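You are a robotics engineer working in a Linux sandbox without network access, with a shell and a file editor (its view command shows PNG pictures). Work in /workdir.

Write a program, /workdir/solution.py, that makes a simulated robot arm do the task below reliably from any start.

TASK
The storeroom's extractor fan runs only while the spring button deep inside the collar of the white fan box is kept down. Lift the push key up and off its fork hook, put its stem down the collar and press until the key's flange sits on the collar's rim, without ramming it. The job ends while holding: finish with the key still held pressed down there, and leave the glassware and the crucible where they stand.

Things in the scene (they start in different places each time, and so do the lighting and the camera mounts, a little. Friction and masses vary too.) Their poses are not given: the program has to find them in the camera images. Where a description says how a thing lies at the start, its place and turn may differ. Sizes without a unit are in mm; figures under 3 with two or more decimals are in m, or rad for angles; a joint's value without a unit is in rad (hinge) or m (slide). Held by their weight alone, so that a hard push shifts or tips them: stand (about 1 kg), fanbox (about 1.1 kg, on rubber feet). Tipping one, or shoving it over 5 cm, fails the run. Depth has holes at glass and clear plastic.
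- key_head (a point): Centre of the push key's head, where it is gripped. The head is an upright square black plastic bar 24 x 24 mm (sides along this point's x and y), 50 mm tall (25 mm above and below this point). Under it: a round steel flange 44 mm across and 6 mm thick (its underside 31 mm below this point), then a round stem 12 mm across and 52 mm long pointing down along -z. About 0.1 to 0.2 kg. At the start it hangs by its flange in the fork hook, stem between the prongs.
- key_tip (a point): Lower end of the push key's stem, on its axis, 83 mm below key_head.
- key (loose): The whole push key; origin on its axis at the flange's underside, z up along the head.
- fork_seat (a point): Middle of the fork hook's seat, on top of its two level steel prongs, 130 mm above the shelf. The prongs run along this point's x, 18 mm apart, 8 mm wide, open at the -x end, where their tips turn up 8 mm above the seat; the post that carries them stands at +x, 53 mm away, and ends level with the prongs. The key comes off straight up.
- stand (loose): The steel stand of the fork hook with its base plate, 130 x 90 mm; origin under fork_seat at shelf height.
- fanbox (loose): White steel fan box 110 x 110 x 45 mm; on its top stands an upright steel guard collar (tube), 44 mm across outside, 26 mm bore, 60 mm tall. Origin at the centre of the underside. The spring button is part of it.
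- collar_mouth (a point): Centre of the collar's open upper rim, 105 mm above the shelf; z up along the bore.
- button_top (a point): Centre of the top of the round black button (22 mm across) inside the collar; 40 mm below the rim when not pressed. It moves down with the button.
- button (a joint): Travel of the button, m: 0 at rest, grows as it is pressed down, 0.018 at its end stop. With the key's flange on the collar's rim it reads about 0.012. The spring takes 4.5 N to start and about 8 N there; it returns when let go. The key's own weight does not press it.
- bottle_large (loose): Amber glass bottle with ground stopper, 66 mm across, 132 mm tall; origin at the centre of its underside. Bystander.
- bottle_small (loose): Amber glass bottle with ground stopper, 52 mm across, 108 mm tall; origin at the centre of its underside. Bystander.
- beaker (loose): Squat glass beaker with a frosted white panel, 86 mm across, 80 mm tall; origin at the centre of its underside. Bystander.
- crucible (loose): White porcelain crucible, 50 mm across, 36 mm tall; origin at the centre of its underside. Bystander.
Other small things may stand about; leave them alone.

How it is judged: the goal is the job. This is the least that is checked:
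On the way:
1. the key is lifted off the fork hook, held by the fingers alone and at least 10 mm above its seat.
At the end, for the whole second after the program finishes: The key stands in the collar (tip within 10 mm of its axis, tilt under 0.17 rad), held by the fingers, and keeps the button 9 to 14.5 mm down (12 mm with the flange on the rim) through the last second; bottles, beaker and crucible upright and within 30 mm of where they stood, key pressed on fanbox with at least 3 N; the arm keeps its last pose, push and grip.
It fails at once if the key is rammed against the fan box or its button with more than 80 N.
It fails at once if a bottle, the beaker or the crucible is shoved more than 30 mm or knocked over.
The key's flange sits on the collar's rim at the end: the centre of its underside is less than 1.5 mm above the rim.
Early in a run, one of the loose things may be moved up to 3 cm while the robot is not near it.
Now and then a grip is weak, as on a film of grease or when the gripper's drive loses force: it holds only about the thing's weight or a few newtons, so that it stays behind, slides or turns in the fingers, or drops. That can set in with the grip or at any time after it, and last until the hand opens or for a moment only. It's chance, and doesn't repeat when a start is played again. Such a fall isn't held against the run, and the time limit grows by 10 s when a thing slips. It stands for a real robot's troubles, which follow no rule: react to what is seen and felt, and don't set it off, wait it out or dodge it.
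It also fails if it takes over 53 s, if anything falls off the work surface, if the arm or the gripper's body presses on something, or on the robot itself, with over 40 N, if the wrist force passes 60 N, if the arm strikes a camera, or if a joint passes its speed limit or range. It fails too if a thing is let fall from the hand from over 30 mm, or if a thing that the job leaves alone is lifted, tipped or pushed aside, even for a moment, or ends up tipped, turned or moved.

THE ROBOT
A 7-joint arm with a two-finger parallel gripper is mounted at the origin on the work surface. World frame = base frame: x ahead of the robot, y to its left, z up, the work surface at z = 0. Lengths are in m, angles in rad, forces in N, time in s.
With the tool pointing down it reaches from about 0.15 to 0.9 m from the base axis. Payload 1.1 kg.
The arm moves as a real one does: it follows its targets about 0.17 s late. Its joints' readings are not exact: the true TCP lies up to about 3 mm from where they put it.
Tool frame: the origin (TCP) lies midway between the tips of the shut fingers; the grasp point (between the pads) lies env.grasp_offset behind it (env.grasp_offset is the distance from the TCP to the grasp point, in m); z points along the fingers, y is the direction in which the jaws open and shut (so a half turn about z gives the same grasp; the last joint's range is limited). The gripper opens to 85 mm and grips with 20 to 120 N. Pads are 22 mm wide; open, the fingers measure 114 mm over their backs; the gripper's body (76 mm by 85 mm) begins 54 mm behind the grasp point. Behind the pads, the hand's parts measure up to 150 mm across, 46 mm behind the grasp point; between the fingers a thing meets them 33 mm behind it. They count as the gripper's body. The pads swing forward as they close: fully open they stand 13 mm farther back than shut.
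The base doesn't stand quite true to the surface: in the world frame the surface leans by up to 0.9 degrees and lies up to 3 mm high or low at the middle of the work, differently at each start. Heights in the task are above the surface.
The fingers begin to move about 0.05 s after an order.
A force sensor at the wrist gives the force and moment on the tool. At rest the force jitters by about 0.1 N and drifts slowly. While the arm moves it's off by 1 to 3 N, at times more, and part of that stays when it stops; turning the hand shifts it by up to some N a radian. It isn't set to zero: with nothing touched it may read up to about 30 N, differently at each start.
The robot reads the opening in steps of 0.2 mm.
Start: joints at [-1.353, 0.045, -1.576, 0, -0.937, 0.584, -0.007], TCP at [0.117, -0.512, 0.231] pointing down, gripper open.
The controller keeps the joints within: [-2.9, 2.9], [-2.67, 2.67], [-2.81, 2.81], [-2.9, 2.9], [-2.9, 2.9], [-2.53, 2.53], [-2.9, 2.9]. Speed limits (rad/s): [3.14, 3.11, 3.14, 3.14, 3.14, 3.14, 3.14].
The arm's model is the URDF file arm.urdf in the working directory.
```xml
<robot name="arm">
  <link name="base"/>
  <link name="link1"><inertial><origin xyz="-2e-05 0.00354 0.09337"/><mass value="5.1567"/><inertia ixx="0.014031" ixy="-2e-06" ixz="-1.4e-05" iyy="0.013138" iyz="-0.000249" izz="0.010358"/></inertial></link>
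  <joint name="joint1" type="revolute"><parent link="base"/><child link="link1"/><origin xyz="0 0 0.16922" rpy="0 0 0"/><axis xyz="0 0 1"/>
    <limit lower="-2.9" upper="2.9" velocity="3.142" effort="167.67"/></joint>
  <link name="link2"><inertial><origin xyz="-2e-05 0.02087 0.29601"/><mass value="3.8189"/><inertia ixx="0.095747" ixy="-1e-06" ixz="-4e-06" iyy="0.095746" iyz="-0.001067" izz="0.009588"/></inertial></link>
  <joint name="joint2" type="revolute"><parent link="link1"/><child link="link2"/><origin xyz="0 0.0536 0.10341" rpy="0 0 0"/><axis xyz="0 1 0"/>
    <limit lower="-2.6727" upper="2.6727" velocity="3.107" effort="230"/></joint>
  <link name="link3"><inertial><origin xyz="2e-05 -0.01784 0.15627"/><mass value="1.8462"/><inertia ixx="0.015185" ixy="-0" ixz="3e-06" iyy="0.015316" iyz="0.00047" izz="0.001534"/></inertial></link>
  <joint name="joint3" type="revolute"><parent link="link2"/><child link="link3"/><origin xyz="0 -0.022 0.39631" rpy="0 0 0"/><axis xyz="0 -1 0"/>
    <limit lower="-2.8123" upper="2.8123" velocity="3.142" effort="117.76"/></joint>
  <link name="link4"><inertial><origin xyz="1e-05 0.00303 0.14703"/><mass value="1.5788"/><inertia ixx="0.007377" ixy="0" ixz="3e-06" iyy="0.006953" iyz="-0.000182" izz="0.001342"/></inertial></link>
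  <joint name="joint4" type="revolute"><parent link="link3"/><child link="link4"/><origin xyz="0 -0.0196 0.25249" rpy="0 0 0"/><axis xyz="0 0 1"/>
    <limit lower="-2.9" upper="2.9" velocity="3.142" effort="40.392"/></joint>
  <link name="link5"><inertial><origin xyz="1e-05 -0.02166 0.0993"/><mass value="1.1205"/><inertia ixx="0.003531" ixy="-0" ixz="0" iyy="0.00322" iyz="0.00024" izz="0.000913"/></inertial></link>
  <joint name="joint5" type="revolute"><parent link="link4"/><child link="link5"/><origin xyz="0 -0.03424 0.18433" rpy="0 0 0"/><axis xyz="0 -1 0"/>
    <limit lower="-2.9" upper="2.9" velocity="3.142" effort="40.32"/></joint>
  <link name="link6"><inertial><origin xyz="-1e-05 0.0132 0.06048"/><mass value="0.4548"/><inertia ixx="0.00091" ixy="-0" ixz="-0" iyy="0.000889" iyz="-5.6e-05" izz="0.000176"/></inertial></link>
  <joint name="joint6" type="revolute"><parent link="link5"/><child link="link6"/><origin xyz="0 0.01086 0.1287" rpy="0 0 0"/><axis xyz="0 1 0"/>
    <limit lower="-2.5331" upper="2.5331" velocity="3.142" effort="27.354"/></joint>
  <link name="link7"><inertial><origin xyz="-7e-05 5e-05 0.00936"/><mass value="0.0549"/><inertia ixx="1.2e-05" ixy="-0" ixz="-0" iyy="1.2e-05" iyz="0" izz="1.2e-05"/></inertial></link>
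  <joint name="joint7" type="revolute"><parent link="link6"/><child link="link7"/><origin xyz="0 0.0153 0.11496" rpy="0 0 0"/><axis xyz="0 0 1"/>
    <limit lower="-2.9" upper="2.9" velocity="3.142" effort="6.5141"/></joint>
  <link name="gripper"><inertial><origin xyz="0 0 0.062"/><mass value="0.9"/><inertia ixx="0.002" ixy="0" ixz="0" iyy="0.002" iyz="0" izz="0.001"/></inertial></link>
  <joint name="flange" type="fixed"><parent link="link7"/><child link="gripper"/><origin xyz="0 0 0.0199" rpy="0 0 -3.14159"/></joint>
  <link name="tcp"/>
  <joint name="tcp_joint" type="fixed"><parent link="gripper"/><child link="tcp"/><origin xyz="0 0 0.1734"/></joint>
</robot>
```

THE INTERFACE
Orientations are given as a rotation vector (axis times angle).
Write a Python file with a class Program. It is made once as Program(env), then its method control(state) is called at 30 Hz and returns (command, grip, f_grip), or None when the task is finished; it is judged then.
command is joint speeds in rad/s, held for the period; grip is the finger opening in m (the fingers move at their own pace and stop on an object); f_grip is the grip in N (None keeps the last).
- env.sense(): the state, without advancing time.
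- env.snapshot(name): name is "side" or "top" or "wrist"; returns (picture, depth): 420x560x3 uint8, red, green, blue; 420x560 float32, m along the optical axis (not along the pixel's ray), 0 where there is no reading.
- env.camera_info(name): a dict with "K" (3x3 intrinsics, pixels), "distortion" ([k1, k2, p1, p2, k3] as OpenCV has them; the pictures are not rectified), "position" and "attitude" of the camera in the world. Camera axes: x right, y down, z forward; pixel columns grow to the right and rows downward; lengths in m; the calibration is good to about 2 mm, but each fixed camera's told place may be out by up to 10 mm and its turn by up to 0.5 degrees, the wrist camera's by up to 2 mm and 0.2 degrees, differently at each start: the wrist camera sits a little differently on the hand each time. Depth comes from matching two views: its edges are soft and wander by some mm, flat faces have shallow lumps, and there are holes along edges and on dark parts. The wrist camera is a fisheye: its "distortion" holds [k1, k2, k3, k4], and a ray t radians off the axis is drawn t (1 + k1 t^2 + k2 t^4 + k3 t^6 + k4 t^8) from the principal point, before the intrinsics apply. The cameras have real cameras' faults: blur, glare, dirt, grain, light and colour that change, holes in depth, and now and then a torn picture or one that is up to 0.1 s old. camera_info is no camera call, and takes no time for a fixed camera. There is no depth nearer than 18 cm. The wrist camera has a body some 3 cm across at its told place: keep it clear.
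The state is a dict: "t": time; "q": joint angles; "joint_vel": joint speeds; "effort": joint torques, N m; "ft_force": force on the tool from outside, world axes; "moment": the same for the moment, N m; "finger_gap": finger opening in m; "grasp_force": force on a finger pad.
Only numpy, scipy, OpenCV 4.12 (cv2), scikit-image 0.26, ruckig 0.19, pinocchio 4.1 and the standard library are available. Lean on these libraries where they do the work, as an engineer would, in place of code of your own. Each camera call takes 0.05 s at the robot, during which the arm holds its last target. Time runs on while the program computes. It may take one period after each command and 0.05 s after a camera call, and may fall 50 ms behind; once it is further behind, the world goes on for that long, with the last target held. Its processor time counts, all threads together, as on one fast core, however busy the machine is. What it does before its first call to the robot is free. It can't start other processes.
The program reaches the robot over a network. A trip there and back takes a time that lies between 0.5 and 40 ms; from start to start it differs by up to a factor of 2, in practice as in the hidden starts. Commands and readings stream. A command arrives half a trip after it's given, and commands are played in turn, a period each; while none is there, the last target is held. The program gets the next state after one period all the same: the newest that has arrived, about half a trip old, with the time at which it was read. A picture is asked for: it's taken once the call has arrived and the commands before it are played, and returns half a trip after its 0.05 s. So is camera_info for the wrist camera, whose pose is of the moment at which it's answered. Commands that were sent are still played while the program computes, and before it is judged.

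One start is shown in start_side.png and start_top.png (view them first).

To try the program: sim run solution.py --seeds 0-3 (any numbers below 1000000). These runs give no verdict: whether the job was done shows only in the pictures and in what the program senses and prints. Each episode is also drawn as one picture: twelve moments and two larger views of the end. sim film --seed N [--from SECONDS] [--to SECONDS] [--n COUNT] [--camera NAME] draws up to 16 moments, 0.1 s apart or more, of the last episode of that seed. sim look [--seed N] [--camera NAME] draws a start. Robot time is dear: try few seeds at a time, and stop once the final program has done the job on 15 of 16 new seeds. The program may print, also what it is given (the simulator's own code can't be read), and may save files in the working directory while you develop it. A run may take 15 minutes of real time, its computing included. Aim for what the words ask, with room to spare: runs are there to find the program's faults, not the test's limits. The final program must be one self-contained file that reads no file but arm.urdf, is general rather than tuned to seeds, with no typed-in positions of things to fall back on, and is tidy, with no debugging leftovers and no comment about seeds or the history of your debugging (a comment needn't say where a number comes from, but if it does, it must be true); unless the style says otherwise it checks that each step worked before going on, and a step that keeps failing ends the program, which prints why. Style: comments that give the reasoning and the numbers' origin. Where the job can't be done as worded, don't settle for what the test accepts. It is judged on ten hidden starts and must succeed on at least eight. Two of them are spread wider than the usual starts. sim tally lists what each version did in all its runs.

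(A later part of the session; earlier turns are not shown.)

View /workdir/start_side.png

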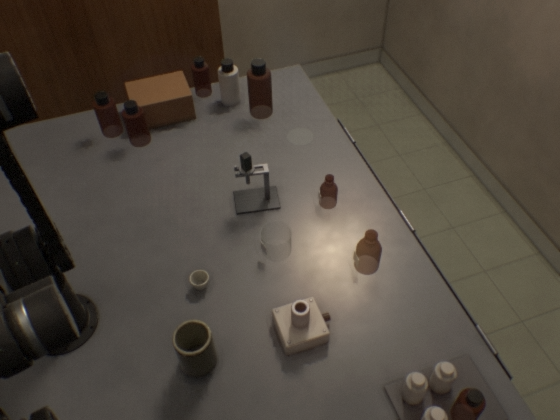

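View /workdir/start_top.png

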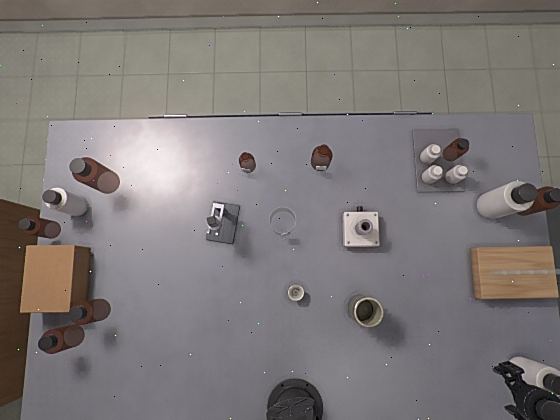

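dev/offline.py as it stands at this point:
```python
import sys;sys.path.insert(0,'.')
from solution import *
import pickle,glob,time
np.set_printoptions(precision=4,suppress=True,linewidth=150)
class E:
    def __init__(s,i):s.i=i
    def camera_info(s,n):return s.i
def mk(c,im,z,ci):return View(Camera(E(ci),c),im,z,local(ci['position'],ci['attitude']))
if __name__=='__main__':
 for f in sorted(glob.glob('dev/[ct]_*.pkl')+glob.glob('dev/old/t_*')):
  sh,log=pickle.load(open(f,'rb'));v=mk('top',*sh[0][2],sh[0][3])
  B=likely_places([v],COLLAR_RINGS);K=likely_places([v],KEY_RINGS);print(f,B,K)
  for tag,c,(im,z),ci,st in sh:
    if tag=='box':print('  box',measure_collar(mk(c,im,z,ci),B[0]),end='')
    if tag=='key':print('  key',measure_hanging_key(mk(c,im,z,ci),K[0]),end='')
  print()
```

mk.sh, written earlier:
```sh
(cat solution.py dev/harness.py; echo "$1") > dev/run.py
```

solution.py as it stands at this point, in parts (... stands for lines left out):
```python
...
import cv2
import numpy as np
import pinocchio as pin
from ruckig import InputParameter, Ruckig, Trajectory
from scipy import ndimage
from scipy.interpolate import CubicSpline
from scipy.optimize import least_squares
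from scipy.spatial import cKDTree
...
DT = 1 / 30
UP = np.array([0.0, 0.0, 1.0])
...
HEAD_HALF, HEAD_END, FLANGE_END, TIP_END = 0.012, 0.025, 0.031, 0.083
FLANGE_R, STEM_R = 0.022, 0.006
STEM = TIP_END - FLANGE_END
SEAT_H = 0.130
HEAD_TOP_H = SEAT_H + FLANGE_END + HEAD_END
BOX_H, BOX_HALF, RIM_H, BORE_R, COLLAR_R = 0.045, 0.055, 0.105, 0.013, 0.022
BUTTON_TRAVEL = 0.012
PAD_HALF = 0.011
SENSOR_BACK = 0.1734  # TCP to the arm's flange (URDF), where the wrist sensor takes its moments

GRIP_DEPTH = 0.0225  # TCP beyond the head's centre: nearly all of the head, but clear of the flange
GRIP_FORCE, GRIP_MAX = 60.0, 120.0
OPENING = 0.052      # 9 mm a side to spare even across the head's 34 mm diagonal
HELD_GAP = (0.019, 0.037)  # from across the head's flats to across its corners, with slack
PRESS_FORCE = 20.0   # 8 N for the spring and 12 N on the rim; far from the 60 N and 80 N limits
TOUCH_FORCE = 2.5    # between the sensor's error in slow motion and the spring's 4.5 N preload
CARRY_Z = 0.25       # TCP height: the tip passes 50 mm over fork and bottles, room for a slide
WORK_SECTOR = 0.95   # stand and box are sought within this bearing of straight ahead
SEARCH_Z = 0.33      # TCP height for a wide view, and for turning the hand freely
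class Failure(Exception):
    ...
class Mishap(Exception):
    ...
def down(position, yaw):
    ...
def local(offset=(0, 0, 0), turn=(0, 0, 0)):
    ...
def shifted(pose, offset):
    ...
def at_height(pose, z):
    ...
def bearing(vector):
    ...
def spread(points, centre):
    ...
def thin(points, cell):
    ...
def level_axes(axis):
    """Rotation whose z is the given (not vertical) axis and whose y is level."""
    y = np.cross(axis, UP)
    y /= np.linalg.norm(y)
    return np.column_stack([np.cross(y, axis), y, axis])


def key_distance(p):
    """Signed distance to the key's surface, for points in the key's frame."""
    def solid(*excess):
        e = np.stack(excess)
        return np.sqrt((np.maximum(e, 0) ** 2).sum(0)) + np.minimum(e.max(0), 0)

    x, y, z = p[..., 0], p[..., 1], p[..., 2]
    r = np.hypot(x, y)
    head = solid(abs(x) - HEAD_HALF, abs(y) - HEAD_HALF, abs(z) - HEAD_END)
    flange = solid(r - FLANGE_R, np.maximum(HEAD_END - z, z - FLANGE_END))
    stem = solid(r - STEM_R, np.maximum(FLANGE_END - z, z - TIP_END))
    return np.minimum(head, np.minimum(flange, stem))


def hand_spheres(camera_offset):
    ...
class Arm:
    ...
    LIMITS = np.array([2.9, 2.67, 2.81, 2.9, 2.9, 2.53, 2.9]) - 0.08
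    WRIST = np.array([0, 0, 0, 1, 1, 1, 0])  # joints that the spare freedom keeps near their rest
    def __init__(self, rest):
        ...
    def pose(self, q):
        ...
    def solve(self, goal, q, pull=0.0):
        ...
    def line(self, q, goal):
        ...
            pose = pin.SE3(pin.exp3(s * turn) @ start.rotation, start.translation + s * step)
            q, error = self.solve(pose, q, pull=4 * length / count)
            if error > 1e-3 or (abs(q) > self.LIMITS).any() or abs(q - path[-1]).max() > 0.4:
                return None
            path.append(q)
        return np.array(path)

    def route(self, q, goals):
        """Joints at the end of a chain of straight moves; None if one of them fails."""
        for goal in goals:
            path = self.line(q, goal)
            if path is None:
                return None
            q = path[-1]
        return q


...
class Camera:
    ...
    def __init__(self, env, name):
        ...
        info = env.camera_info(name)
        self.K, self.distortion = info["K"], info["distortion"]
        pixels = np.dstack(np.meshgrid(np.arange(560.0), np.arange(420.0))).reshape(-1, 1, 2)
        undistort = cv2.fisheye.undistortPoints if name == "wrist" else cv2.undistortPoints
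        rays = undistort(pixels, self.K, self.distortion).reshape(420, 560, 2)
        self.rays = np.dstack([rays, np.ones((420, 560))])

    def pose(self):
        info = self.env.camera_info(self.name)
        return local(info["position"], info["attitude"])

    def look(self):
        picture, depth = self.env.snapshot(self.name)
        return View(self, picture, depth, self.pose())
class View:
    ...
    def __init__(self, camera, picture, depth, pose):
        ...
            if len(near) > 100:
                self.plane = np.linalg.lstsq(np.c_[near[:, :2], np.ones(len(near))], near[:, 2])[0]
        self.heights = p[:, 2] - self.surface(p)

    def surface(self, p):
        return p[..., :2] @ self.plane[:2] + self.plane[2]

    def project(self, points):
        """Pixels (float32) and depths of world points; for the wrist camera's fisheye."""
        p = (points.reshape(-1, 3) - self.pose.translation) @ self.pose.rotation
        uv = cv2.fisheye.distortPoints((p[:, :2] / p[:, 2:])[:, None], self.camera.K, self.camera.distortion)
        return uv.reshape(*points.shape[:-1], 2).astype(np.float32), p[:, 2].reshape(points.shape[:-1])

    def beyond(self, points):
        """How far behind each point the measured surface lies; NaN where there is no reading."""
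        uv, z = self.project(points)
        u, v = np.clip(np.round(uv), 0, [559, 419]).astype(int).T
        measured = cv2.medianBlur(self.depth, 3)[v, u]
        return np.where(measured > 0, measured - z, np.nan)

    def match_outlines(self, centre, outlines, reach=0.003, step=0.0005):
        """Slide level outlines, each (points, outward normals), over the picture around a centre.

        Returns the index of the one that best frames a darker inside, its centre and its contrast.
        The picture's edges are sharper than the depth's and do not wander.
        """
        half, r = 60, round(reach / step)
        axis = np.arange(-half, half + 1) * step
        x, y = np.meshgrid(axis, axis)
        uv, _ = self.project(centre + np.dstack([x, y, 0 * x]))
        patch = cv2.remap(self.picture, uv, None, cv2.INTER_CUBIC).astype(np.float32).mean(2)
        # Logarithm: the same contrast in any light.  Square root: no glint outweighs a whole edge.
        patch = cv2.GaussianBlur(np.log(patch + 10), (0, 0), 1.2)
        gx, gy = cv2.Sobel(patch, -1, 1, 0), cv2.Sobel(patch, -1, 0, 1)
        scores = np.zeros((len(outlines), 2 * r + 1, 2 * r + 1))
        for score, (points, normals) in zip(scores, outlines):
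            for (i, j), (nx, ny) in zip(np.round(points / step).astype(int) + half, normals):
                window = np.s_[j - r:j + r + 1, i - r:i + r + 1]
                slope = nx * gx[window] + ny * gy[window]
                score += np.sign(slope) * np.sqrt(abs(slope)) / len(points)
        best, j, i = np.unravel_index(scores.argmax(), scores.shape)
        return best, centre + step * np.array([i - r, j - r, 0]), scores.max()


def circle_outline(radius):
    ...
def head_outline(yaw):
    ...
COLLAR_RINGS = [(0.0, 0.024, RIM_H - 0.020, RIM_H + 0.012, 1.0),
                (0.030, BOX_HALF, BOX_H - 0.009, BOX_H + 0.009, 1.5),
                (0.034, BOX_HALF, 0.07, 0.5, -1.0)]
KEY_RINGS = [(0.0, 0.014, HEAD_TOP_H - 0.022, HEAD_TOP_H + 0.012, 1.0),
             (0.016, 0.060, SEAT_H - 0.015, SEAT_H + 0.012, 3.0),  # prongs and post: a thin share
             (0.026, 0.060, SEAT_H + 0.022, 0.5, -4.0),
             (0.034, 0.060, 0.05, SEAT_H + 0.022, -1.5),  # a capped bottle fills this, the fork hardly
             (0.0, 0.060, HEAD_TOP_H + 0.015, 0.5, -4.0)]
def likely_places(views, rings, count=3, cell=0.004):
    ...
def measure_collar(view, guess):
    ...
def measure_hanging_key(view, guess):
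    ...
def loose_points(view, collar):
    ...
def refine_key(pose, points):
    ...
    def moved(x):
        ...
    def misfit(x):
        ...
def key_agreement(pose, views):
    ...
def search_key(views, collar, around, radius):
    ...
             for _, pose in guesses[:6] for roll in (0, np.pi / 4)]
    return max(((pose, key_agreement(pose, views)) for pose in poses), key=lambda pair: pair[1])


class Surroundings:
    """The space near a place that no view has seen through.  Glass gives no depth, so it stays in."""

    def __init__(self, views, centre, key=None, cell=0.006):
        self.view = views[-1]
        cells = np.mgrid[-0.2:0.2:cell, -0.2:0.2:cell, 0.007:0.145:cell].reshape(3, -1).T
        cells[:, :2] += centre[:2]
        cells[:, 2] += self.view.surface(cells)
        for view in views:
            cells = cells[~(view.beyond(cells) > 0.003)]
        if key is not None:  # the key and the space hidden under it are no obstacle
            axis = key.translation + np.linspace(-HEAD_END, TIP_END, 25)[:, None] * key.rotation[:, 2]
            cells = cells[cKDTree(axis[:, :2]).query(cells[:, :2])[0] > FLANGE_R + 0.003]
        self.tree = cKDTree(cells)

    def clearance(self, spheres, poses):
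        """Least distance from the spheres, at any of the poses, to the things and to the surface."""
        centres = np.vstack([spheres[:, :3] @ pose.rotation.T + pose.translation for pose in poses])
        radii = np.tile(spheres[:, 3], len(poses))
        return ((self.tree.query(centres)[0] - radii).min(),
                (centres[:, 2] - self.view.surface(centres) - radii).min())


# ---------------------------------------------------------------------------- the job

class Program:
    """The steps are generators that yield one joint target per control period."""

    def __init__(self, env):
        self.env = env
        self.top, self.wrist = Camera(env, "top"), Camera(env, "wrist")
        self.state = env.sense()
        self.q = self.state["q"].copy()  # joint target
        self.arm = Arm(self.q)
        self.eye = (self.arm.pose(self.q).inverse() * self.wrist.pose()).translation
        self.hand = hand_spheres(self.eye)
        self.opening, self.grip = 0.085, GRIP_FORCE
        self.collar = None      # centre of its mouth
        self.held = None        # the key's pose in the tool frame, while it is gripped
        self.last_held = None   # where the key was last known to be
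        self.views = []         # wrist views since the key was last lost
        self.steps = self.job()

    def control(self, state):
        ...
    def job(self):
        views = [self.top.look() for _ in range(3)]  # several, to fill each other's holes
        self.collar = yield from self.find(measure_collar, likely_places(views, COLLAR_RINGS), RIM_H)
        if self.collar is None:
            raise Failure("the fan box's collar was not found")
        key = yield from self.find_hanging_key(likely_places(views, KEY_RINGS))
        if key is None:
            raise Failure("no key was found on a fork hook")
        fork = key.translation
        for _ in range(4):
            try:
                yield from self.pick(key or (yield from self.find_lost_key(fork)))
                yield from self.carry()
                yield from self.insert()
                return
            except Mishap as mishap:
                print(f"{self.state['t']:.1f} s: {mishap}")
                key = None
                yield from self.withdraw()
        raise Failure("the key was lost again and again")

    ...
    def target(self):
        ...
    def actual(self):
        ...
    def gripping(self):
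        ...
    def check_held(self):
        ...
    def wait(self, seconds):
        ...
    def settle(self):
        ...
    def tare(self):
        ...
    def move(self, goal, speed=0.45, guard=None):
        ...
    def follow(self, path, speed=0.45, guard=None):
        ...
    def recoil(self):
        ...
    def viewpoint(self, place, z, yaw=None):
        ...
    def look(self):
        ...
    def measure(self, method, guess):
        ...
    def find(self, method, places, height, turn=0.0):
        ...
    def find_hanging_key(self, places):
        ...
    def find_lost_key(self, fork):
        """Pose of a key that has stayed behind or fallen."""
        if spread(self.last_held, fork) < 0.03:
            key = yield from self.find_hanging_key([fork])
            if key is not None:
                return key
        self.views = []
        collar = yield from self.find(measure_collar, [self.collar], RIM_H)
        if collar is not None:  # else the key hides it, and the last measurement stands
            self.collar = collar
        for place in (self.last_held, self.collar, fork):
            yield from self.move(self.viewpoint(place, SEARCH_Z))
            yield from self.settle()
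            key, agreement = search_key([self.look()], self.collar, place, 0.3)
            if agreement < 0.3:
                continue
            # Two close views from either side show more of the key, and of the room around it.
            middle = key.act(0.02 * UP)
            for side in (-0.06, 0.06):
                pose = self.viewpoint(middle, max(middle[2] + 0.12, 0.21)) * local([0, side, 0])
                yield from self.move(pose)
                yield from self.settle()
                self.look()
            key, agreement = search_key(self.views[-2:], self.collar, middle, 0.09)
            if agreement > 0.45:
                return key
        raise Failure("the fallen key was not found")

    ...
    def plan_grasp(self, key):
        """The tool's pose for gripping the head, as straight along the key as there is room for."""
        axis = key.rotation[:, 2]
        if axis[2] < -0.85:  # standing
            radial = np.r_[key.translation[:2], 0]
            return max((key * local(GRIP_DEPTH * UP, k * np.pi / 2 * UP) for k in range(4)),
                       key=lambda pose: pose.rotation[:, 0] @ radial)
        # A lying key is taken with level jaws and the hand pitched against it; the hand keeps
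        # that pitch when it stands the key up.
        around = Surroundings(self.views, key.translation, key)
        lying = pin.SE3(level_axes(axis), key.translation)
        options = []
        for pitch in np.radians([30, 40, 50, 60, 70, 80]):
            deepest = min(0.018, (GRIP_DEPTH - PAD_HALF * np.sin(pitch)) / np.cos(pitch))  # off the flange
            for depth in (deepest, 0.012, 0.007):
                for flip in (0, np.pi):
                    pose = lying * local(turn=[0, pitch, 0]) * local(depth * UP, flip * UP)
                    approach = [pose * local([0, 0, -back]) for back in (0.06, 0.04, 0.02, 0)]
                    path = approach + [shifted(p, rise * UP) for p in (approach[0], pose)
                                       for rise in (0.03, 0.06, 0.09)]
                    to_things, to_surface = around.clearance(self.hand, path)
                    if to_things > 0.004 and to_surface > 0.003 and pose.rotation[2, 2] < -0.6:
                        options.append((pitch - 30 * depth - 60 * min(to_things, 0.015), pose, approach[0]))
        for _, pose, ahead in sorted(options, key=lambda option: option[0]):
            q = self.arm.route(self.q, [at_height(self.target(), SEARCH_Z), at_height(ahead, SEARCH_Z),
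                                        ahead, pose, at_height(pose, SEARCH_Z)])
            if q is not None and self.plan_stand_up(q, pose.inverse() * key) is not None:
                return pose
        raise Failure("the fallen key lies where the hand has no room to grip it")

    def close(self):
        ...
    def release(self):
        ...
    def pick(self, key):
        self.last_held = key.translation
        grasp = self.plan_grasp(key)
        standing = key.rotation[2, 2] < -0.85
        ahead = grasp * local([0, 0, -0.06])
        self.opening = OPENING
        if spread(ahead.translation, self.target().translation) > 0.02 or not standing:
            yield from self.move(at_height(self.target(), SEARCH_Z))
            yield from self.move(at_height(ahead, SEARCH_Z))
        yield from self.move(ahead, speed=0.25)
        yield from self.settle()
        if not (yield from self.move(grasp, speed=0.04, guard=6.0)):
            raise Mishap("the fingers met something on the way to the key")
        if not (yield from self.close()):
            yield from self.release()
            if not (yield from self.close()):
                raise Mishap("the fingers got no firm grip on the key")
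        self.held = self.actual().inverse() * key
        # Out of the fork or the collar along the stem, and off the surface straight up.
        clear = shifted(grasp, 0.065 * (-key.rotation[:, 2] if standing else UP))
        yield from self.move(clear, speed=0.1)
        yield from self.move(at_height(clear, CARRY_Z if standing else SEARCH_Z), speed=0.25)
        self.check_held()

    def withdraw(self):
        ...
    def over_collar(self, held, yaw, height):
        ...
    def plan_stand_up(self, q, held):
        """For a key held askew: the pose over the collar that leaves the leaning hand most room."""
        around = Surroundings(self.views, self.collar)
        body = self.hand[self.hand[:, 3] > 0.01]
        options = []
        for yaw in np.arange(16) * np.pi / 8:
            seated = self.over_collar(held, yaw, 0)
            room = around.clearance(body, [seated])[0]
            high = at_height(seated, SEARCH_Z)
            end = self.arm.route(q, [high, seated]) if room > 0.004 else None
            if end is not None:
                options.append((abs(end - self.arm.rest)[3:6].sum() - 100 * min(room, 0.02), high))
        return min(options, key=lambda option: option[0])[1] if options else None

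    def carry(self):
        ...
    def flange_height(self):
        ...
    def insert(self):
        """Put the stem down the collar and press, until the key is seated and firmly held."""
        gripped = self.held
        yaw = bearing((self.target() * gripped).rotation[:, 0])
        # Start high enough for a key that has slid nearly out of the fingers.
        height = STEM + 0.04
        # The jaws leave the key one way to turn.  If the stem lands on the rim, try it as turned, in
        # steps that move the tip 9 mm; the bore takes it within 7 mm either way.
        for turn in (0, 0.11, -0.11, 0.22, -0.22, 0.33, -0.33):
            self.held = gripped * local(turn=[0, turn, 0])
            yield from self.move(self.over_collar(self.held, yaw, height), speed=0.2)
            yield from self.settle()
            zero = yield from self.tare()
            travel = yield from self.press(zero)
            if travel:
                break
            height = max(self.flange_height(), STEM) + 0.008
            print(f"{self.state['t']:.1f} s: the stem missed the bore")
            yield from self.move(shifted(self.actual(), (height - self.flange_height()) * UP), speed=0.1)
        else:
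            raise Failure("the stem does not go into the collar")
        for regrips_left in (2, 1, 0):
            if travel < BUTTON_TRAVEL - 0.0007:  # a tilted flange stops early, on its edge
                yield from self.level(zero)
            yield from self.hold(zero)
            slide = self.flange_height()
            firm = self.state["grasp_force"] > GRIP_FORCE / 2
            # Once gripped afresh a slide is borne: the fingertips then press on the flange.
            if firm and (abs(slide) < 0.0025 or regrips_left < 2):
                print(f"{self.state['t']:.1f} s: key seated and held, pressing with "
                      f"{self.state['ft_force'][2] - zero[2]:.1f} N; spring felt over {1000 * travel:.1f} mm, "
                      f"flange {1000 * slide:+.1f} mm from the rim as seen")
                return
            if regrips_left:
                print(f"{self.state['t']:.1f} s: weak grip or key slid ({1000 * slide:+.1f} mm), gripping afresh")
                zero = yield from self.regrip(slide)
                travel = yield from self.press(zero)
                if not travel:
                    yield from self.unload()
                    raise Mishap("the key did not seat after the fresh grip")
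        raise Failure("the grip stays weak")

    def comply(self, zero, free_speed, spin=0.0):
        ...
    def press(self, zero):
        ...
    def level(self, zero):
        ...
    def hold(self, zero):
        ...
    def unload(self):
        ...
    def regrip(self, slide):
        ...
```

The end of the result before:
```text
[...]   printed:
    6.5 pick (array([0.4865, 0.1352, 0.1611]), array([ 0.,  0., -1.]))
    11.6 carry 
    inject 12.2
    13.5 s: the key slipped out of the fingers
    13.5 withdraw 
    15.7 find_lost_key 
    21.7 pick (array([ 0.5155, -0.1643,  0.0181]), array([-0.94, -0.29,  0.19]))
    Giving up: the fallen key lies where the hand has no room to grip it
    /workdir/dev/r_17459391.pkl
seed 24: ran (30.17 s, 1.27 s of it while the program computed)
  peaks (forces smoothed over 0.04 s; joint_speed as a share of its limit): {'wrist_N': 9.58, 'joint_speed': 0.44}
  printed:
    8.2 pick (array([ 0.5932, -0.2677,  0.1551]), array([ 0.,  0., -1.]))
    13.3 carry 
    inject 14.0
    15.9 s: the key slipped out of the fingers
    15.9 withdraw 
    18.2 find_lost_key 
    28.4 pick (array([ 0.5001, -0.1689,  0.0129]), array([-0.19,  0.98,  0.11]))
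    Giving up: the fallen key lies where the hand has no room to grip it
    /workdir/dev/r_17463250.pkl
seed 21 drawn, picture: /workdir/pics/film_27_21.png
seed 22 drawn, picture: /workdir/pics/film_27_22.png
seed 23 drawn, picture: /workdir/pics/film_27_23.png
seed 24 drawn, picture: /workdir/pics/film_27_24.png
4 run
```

```bash
cd /workdir; cat > dev/lost.py <<'E'
import sys;sys.path.insert(0,'.');sys.path.insert(0,'dev')
from offline import *
def load(n):
  sh,log,info,collar=pickle.load(open(f'dev/r_{n}.pkl','rb'));cam=Camera(E(info['wrist']),'wrist')
  t0=[st['t'] for st,q,p in log if p=='find_lost_key'][0];t1=([st['t'] for st,q,p in log if p=='pick' and st['t']>t0]+[99])[0]
  return [View(cam,im,z,pin.SE3(T)) for c,im,z,T,t in sh if t0<t<t1+.05],log,collar
if __name__=='__main__':
 rows=[]
 for n in sys.argv[1:]:
  V,log,collar=load(n);mid=(V[-1].pose.translation+V[-2].pose.translation)/2
  key,ag=search_key(V[-2:],collar,mid,.09);print(n,key.translation,key.rotation[:,2],ag,'h',key.translation[2]-V[-1].surface(key.translation));row=[]
  for v in V[-2:]:
    u=v.project(key.act(.02*UP)[None])[0][0].astype(int);s=np.s_[u[1]-70:u[1]+70,u[0]-70:u[0]+70]
    im=cv2.resize(v.picture[s][...,::-1],None,fx=2.5,fy=2.5,interpolation=cv2.INTER_CUBIC)
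    a=np.linspace(0,6.28,20);P=np.vstack([np.mgrid[-1:2:2,-1:2:2,-1:2:2].reshape(3,-1).T*[.012,.012,.025],np.c_[.022*np.cos(a),.022*np.sin(a),a*0+.031],[[0,0,.083]]])
    for p in v.project(P@key.rotation.T+key.translation)[0]:cv2.circle(im,tuple(((p-u+70.5)*2.5).astype(int)),1,(0,0,255),-1)
    h=((v.camera.rays*v.depth[...,None])@v.pose.rotation.T+v.pose.translation)[...,2];c=cv2.applyColorMap(np.clip(h/.14*255,0,255).astype('u1'),cv2.COLORMAP_TURBO);c[v.depth==0]=0
    row+=[im,cv2.resize(c[s],None,fx=2.5,fy=2.5,interpolation=0)]
  S=Surroundings(V,key.translation,key);M=np.zeros((70,70));c=S.tree.data;ij=((c[:,:2]-key.translation[:2]+.203)/.006).astype(int);np.maximum.at(M,(69-ij[:,0],69-ij[:,1]),c[:,2])
  row.append(cv2.resize(cv2.applyColorMap(np.clip(M/.15*255,0,255).astype('u1'),cv2.COLORMAP_TURBO),None,fx=5,fy=5,interpolation=0));rows.append(np.hstack(row))
 cv2.imwrite('dev/a.png',np.vstack(rows))
E
python3 dev/lost.py 17459571 17458882 17459391 17463250
```

View /workdir/dev/a.png

```text
17459571 [ 0.3512 -0.1706  0.0199] [-0.3319 -0.9229  0.1954] 0.7228095678604467 h 0.01616935185489176
17458882 [0.2653 0.1019 0.0143] [-0.7559  0.6278  0.1857] 0.7293516169942931 h 0.016559427890144376
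17459391 [ 0.5151 -0.164   0.0182] [-0.9361 -0.3015  0.1811] 0.7294887720974677 h 0.016225153618598397
17463250 [ 0.5004 -0.1688  0.013 ] [-0.1921  0.9757  0.1058] 0.7684920634920636 h 0.01865249306538078
```

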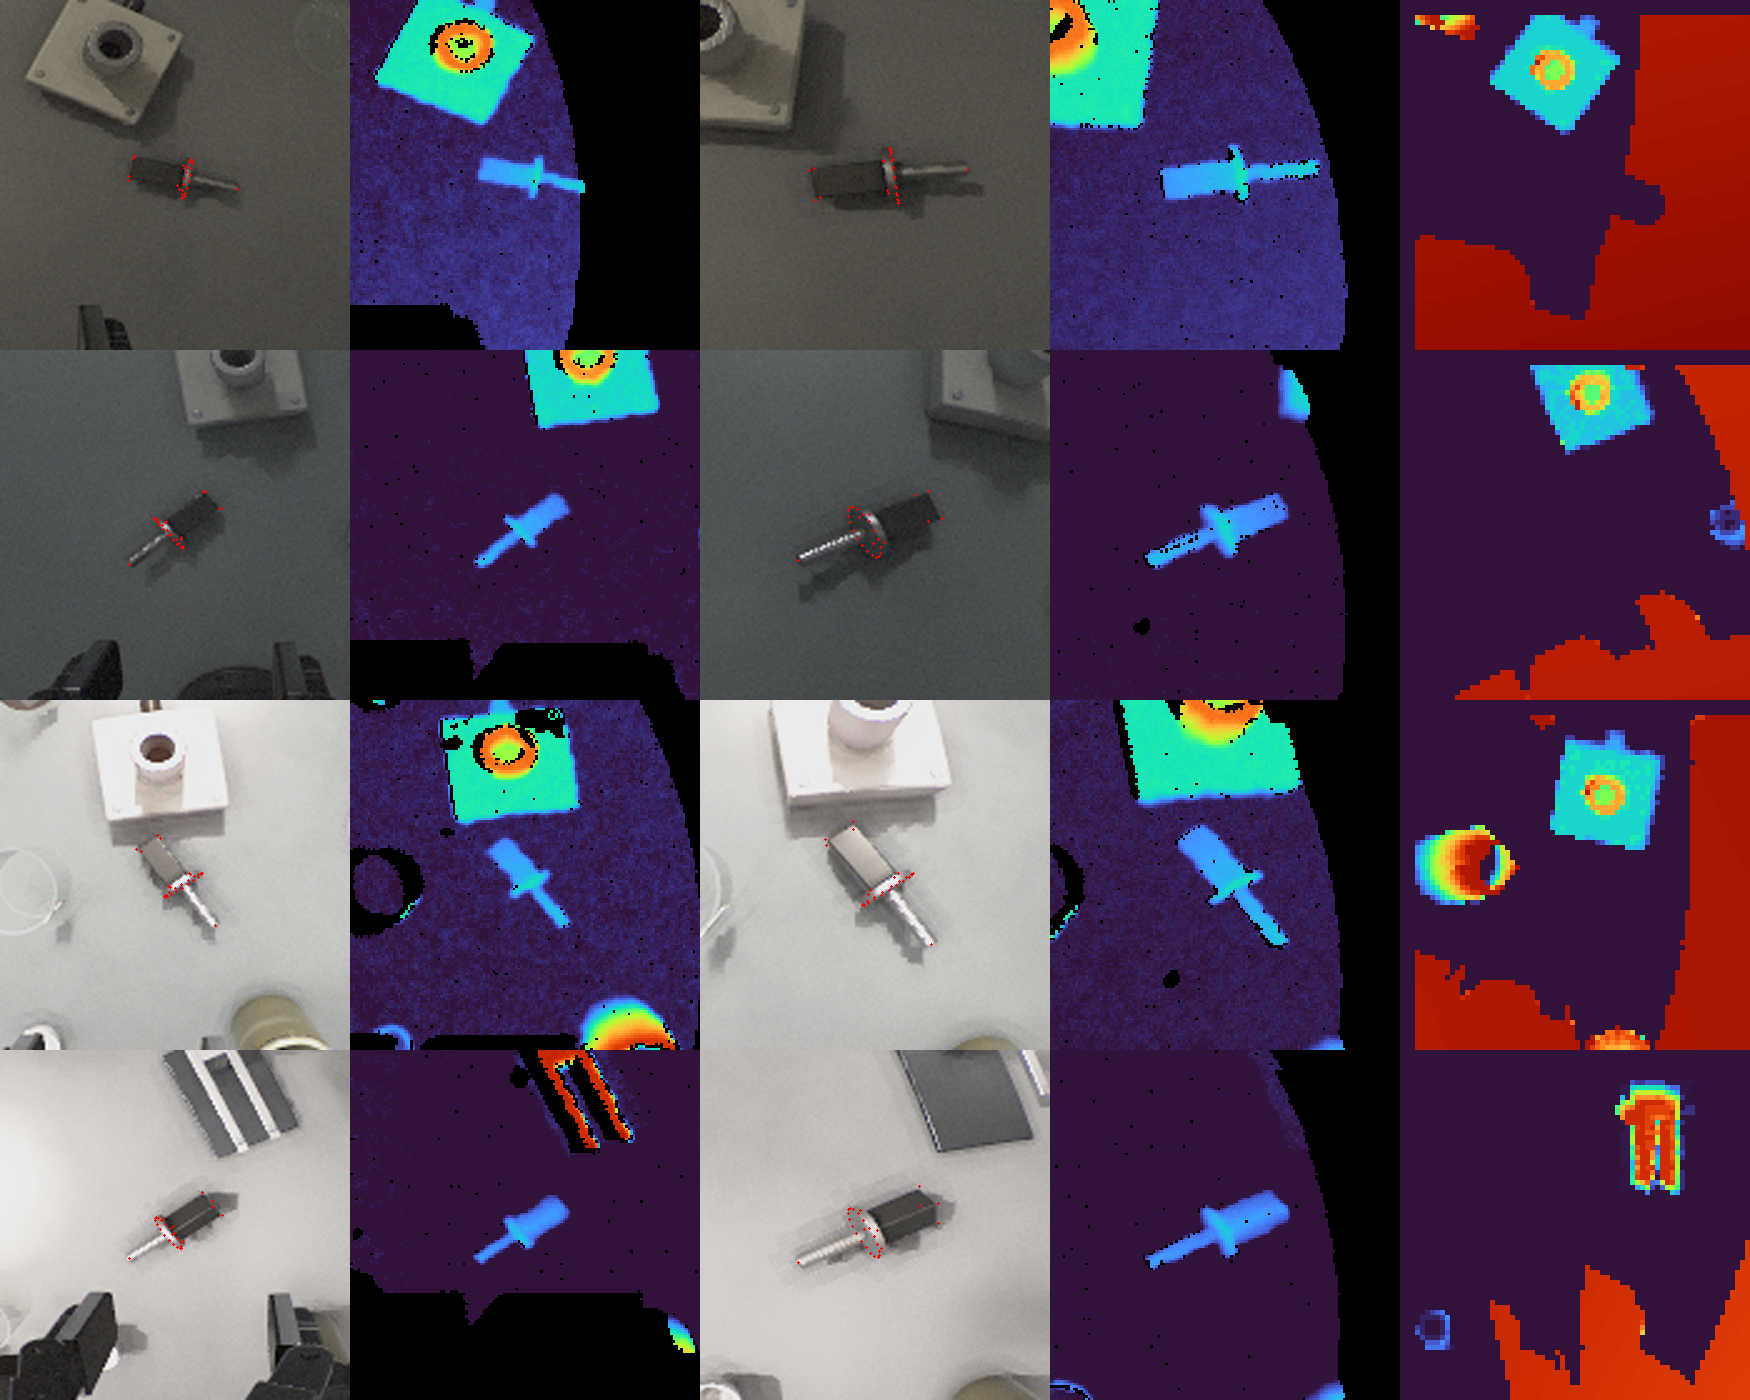

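```bash
cd /workdir; python3 - <<'E'
s=open('solution.py').read()
a=s.index("        for pitch in np.radians([30");b=s.index("        for _, pose, ahead in sorted")
s=s[:a]+'''        for pitch in np.radians(np.arange(30, 111, 10)):
            # Pads centred on the head, then raised until their lower corner is 4 mm off the surface.
            pose = lying * local(turn=[0, pitch, 0]) * local(self.env.grasp_offset * UP)
            corner = pose.act(np.array([-PAD_HALF, 0, 0]))
            pose = shifted(pose, max(0, 0.004 + self.views[-1].surface(corner) - corner[2]) * UP)
            if pose.rotation[2, 2] > -0.6:  # leaning more, the hand's body would come too low
                continue
            for pose in (pose, pose * local(turn=np.pi * UP)):
                ahead = pose * local([0, 0, -0.06])
                path = [pose * local([0, 0, -back]) for back in (0.02, 0.04)]
                path += [shifted(p, rise * UP) for p in (ahead, pose) for rise in (0, 0.03, 0.06, 0.09)]
                to_things, to_surface = around.clearance(self.hand, path)
                if to_things > 0.005 and to_surface > 0.002:
                    options.append((pitch - 60 * min(to_things, 0.015), pose, ahead))
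'''+s[b:]
s=s.replace("""            yield from self.move(self.viewpoint(place, SEARCH_Z))
""","""            # The wrist depth ends some 25 degrees to the right and 30 to the rear: stand off that way.
            yield from self.move(self.viewpoint(place, SEARCH_Z) * local([-0.04, 0.1, 0]))
""")
s=s.replace("""            for side in (-0.06, 0.06):
                pose = self.viewpoint(middle, max(middle[2] + 0.12, 0.21)) * local([0, side, 0])
                yield from self.move(pose)
""","""            for aside in ([-0.05, 0.11, 0], [0.02, -0.03, 0]):
                yield from self.move(self.viewpoint(middle, max(middle[2] + 0.12, 0.22)) * local(aside))
""")
open('solution.py','w').write(s)
E
sh dev/mk.sh "INJECT=lambda s:s.phase=='carry' and s.state['t']>s.t0+.65"; sim run dev/run.py --seeds 21-24
```

```text
seed 21: ran (33.02 s, 0.72 s of it while the program computed)
  peaks (forces smoothed over 0.04 s; joint_speed as a share of its limit): {'wrist_N': 7.46, 'joint_speed': 0.37}
  printed:
    6.6 pick (array([0.5781, 0.1862, 0.1596]), array([ 0.,  0., -1.]))
    11.7 s: the key slipped out of the fingers
    11.7 withdraw 
    13.6 find_lost_key 
    16.0 pick (array([0.5774, 0.1869, 0.1596]), array([ 0.,  0., -1.]))
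    21.1 carry 
    inject 21.7
    23.0 s: the key slipped out of the fingers
    23.0 withdraw 
    25.0 find_lost_key 
    31.3 pick (array([0.2909, 0.0026, 0.0202]), array([0.93, 0.34, 0.17]))
    Giving up: the fallen key lies where the hand has no room to grip it
    /workdir/dev/r_17555365.pkl
seed 22: ran (24.33 s, 0.77 s of it while the program computed)
  peaks (forces smoothed over 0.04 s; joint_speed as a share of its limit): {'wrist_N': 5.71, 'joint_speed': 0.44}
  printed:
    6.8 pick (array([ 0.6116, -0.0944,  0.1574]), array([ 0.,  0., -1.]))
    11.8 carry 
    inject 12.5
    13.8 s: the key slipped out of the fingers
    13.8 withdraw 
    15.9 find_lost_key 
    22.6 pick (array([0.2394, 0.0548, 0.0151]), array([-0.93,  0.31,  0.19]))
    Giving up: the fallen key lies where the hand has no room to grip it
    /workdir/dev/r_17542306.pkl
seed 23: ran (23.47 s, 0.92 s of it while the program computed)
  peaks (forces smoothed over 0.04 s; joint_speed as a share of its limit): {'wrist_N': 9.32, 'joint_speed': 0.31}
  printed:
    6.5 pick (array([0.4865, 0.1354, 0.1612]), array([ 0.,  0., -1.]))
    11.5 carry 
    inject 12.2
    13.4 s: the key slipped out of the fingers
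    13.4 withdraw 
    15.6 find_lost_key 
    21.8 pick (array([ 0.5152, -0.1657,  0.0187]), array([-0.96, -0.2 ,  0.18]))
    Giving up: the fallen key lies where the hand has no room to grip it
    /workdir/dev/r_17542322.pkl
seed 24: ran (26.35 s, 0.74 s of it while the program computed)
  peaks (forces smoothed over 0.04 s; joint_speed as a share of its limit): {'wrist_N': 9.68, 'joint_speed': 0.44}
  printed:
    8.1 pick (array([ 0.5931, -0.2678,  0.1552]), array([ 0.,  0., -1.]))
    13.2 carry 
    inject 13.9
    15.8 s: the key slipped out of the fingers
    15.8 withdraw 
    18.2 find_lost_key 
    24.7 pick (array([ 0.5092, -0.1683,  0.0113]), array([-0.1 ,  0.98,  0.2 ]))
    Giving up: the fallen key lies where the hand has no room to grip it
    /workdir/dev/r_17542933.pkl
seed 21 drawn, picture: /workdir/pics/film_31_21.png
seed 22 drawn, picture: /workdir/pics/film_31_22.png
seed 23 drawn, picture: /workdir/pics/film_31_23.png
seed 24 drawn, picture: /workdir/pics/film_31_24.png
4 run
```

```bash
cd /workdir; sed -i 's/pose = lying \* local(turn=\[0, pitch, 0\])/pose = lying * local(turn=[0, -pitch, 0])/' solution.py
cat > dev/plan.py <<'E'
from lost import *
for n in sys.argv[1:]:
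  sh,log,info,collar=pickle.load(open(f'dev/r_{n}.pkl','rb'));cam=Camera(E(info['wrist']),'wrist')
  t0=[b[0]['t'] for a,b in zip(log,log[1:]) if b[2]=='find_lost_key'!=a[2]][-1]
  k=[i for i in range(len(log)) if log[i][0]['t']>t0 and log[i][2]=='pick'][0];t1=log[k][0]['t']
  V=[View(cam,im,z,pin.SE3(T)) for c,im,z,T,t in sh if t0<t<t1+.3]
  p=Program.__new__(Program);p.env=E(0);p.env.grasp_offset=.0187;p.arm=Arm(log[0][1]);p.q=log[k][1];p.views=V;p.collar=collar;p.eye=np.array([.0766,.0162,-.1416]);p.hand=hand_spheres(p.eye)
  mid=V[-1].pose.translation;key,ag=search_key(V[-2:],collar,mid,.12);t=time.time()
  try:
    g=p.plan_grasp(key);h=g.inverse()*key;print(n,key.translation,ag,'tool z',g.rotation[:,2],'x',g.rotation[:,0],'held',h.translation,pin.log3(h.rotation),time.time()-t)
  except Failure as e:print(n,key.translation,ag,e,time.time()-t)
E
python3 dev/plan.py 17555365 17542306 17542322 17542933 17459571 17458882 17459391 17463250
```

```text
17555365 [0.2909 0.0026 0.0202] 0.7882683759424347 tool z [ 0.3179  0.1151 -0.9411] x [0.8849 0.3204 0.3381] held [-0.003  -0.     -0.0104] [0.0097 1.3962 0.0116] 0.0622248649597168
17542306 [0.2394 0.0548 0.0151] 0.7976983946905667 tool z [-0.7361  0.2415 -0.6323] x [ 0.6008 -0.1971 -0.7747] held [ 0.0061  0.     -0.0137] [ 1.3069 -0.0353 -2.8027] 0.08612370491027832
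17542322 [ 0.5152 -0.1657  0.0187] 0.8585276512105781 tool z [-0.0108 -0.0022 -0.9999] x [-0.9793 -0.202   0.011 ] held [-0.0001  0.     -0.0124] [0.0072 1.7453 0.006 ] 0.052281856536865234
17542933 [ 0.5092 -0.1683  0.0113] 0.8001232419892708 tool z [-0.0194  0.1981 -0.98  ] x [-0.0956  0.9753  0.1991] held [-0.0016  0.     -0.0111] [0.0213 1.5707 0.0213] 0.07106328010559082
17459571 [ 0.3527 -0.1709  0.0201] 0.8350198732409496 tool z [-0.1219 -0.3436 -0.9312] x [-0.3115 -0.8775  0.3646] held [-0.0034  0.     -0.0099] [-0.0258  1.3961 -0.0307] 0.08978486061096191
17458882 [0.2656 0.1022 0.0142] 0.8567499360360988 tool z [-0.5091  0.4155 -0.7537] x [-0.584   0.4766  0.6572] held [-0.0063  0.     -0.0115] [0.0146 1.0471 0.0252] 0.07452154159545898
17459391 [ 0.5155 -0.1643  0.0181] 0.8188253175550971 the fallen key lies where the hand has no room to grip it 0.08353424072265625
17463250 [ 0.5001 -0.1689  0.0129] 0.8146275946275947 tool z [-0.0538  0.2795 -0.9586] x [-0.1813  0.9413  0.2846] held [-0.0019  0.     -0.0123] [-0.5709  1.3117 -0.6804] 0.0855107307434082
```

```bash
cd /workdir; python3 - <<'E'
s=open('solution.py').read()
a=s.index("    def project(");b=s.index("    def match_outlines")
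s=s[:a]+'''    def project(self, points):
        """Pixels (float32) and depths of world points."""
        p = (points.reshape(-1, 3) - self.pose.translation) @ self.pose.rotation
        flat = p[:, :2] / np.maximum(p[:, 2:], 0.01)
        uv = self.camera.pixels(flat).astype(np.float32)
        return uv.reshape(*points.shape[:-1], 2), p[:, 2].reshape(points.shape[:-1])

    def beyond(self, points, margin=0):
        """How far behind each point the nearest surface within a margin (pixels) lies; NaN if unknown."""
        uv, z = self.project(points)
        u, v = np.clip(np.round(uv), 0, [559, 419]).astype(int).T
        measured = ndimage.minimum_filter(cv2.medianBlur(self.depth, 3), 2 * margin + 1)[v, u]
        return np.where((measured > 0) & (z > 0.02), measured - z, np.nan)

'''+s[b:]
s=s.replace('''    def pose(self):
        info''','''    def pixels(self, flat):
        """Where rays (x/z, y/z) are drawn."""
        if self.name == "wrist":
            return cv2.fisheye.distortPoints(flat[:, None], self.K, self.distortion)
        rays = np.c_[flat, np.ones(len(flat))]
        return cv2.projectPoints(rays, np.zeros(3), np.zeros(3), self.K, self.distortion)[0]

    def pose(self):
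        info''')
a=s.index("    def __init__(self, views, centre, key=None");b=s.index("        if key is not None:  # the key and")
s=s[:a]+'''    def __init__(self, views, overview, centre, radius, key=None, cell=0.008):
        self.view = views[-1]
        cells = np.mgrid[-radius:radius:cell, -radius:radius:cell, 0.007:0.27:cell].reshape(3, -1).T
        cells = cells[spread(cells, (0, 0)) < radius]
        cells[:, :2] += centre[:2]
        cells[:, 2] += self.view.surface(cells)
        unseen = np.ones(len(cells), bool)
        for view in views:
            behind = view.beyond(cells)
            keep = ~(behind > 0.003)
            cells, unseen = cells[keep], (unseen & np.isnan(behind))[keep]
        # Where the wrist saw nothing the top camera's first picture decides, allowing for its 15 mm error.
        cells = cells[~(unseen & (overview.beyond(cells, margin=5) > 0.015))]
'''+s[b:]
a=s.index("    def clearance(");b=s.index("# ---------------------------------------------------------------------------- the job")
s=s[:a]+'''    def clearance(self, spheres, poses):
        """Least distance from the spheres, at any of the poses, to things or the robot's base, and to
        the surface."""
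        centres = np.vstack([spheres[:, :3] @ pose.rotation.T + pose.translation for pose in poses])
        radii = np.tile(spheres[:, 3], len(poses))
        to_things = np.minimum(self.tree.query(centres)[0], spread(centres, (0, 0)) - BASE_R)
        return (to_things - radii).min(), (centres[:, 2] - self.view.surface(centres) - radii).min()


'''+s[b:]
s=s.replace("PAD_HALF = 0.011\n","PAD_HALF = 0.011\nBASE_R = 0.12  # room left to the robot's own column and shoulder\n")
s=s.replace("around = Surroundings(self.views, key.translation, key)","around = Surroundings(self.views, self.overview, key.translation, 0.3, key)\n        self.around_collar = Surroundings(self.views, self.overview, self.collar, 0.38)")
s=s.replace("np.arange(30, 111, 10)","np.arange(30, 101, 10)")
s=s.replace("        self.steps = self.job()","        self.overview = None    # the top camera's view of the start\n        self.around_collar = None\n        self.steps = self.job()")
s=s.replace("""to fill each other's holes
""","""to fill each other's holes
        self.overview = views[-1]
""")
s=s.replace("self.plan_stand_up(q, pose.inverse() * key)","self.plan_stand_up(q, in_jaws(pose, key))")
s=s.replace("self.held = self.actual().inverse() * key","self.held = in_jaws(self.actual(), key)")
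s=s.replace('''def key_distance(p):''','''def in_jaws(tool, key):
    """The key's pose in the tool frame once the jaws have centred and squared it."""
    pose = tool.inverse() * key
    x, _, z = pose.rotation[:, 2]
    return local(pose.translation * [1, 0, 1], [0, np.arctan2(x, z), 0])


def key_distance(p):''')
a=s.index("        around = Surroundings(self.views, self.collar)");b=s.index("            if end is not None:")
s=s[:a]+'''        body = self.hand[self.hand[:, 3] > 0.01]
        options = []
        for yaw in np.arange(24) * np.pi / 12:
            seated = self.over_collar(held, yaw, 0)
            room, to_surface = self.around_collar.clearance(body, [seated, shifted(seated, 0.06 * UP)])
            high = at_height(seated, SEARCH_Z)
            end = self.arm.route(q, [high, seated]) if room > 0.008 and to_surface > 0.015 else None
'''+s[b:]
s=s.replace("            if end is not None:\n                options","            if end is not None and self.arm.rises(end):\n                options")
s=s.replace('''    def route(self''','''    def rises(self, q):
        """Whether the arm rises from the wrist, so that its links clear what the hand clears."""
        self.pose(q)
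        heights = [self.data.oMi[joint].translation[2] for joint in (6, 5, 4)]
        return heights[1] > heights[0] + 0.04 and heights[2] > heights[0] + 0.1

    def route(self''')
a=s.index("        # The jaws leave the key one way");b=s.index("            yield from self.move(self.over_collar(self.held, yaw, height)")
s=s[:a]+'''        # The jaws leave the key one way to turn.  If the stem lands on the rim, try it as turned, in
        # steps that move the tip 9 mm (the bore takes it within 7 mm), and 7 mm to either side.
        for turn, side in [(0, 0), (0.11, 0), (-0.11, 0), (0, 0.007), (0, -0.007),
                           (0.22, 0), (-0.22, 0), (0.33, 0), (-0.33, 0)]:
            self.held = gripped * local([0, side, 0], [0, turn, 0])
'''+s[b:]
open('solution.py','w').write(s)
s=open('dev/plan.py').read()
s=s.replace("  mid=","  p.overview=View(Camera(E(info['top']),'top'),sh[2][1],sh[2][2],pin.SE3(sh[2][3]))\n  mid=").replace("h=g.inverse()*key;","h=in_jaws(g,key);")
s=s.replace("time.time()-t)\n  except","time.time()-t)\n    q=p.arm.route(p.q,[at_height(p.target(),.33),at_height(g,.33),g]);hi=p.plan_stand_up(p.arm.route(q,[at_height(g,.33)]),h);print('   ',q.round(2),collar,hi.rotation[:,2],p.arm.route(q,[at_height(g,.33),hi,at_height(hi,.13)]).round(2))\n  except")
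open('dev/plan.py','w').write(s)
E
python3 dev/plan.py 17555365 17542306 17542322 17542933 17459571 17458882 17459391 17463250
```

```text
17555365 [0.2909 0.0026 0.0202] 0.7882683759424347 tool z [ 0.1594  0.0577 -0.9855] x [0.9267 0.3355 0.1695] held [-0.0013  0.     -0.011 ] [0.     1.5708 0.    ] 0.17816400527954102
    [-0.1  -0.56 -2.55  0.09 -0.69  0.31 -0.49] [ 0.4839 -0.1391  0.1073] [-0.9659  0.2588 -0.    ] [-0.27  1.3  -0.55 -0.04 -1.3   1.56 -0.04]
17542306 [0.2394 0.0548 0.0151] 0.7976983946905667 tool z [-0.3371  0.1106 -0.9349] x [ 0.8884 -0.2914 -0.3548] held [ 0.0031  0.     -0.0105] [ 0.     -1.3963  0.    ] 0.1531970500946045
    [ 0.02 -0.11 -2.28  0.12 -0.82  0.5   0.29] [0.4305 0.0866 0.1019] [ 0.4924 -0.8529 -0.1736] [ 1.07  0.47 -2.05 -1.02 -0.98  0.75  2.61]
17542322 [ 0.5152 -0.1657  0.0187] 0.8585276512105781 the fallen key lies where the hand has no room to grip it 0.1560969352722168
17542933 [ 0.5092 -0.1683  0.0113] 0.8001232419892708 the fallen key lies where the hand has no room to grip it 0.13883185386657715
17459571 [ 0.3527 -0.1709  0.0201] 0.8350198732409496 tool z [-0.1219 -0.3436 -0.9312] x [-0.3115 -0.8775  0.3646] held [-0.0034  0.     -0.0099] [0.     1.3963 0.    ] 0.18346190452575684
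    [-0.11  0.   -2.18 -0.41 -0.72  0.36  2.03] [ 0.4838 -0.1396  0.1071] [ 0.6964  0.6964 -0.1736] [-1.14  0.46 -2.07  1.18 -0.96  0.67  0.57]
17458882 [0.2656 0.1022 0.0142] 0.8567499360360988 tool z [-0.2787  0.2274 -0.9331] x [-0.7229  0.5899  0.3597] held [-0.0034  0.     -0.0098] [0.     1.3963 0.    ] 0.1796433925628662
    [ 0.03 -0.09 -2.26  0.25 -0.8   0.47 -2.54] [0.4306 0.0866 0.1019] [ 0.4924 -0.8529 -0.1736] [ 1.07  0.47 -2.05 -1.02 -0.99  0.74 -0.53]
17459391 [ 0.5155 -0.1643  0.0181] 0.8188253175550971 the fallen key lies where the hand has no room to grip it 0.18580412864685059
17463250 [ 0.5001 -0.1689  0.0129] 0.8146275946275947 tool z [-0.0215  0.1118 -0.9935] x [ 0.1878 -0.9756 -0.1138] held [ 0.0006  0.     -0.0133] [ 0.     -1.5708  0.    ] 0.1875629425048828
    [-0.4   0.33 -1.76  0.11 -0.76  0.36  0.93] [0.4113 0.2421 0.1039] [ 0.7071 -0.7071 -0.    ] [ 1.33  0.7  -1.88 -1.1  -1.05  0.81  2.65]
```

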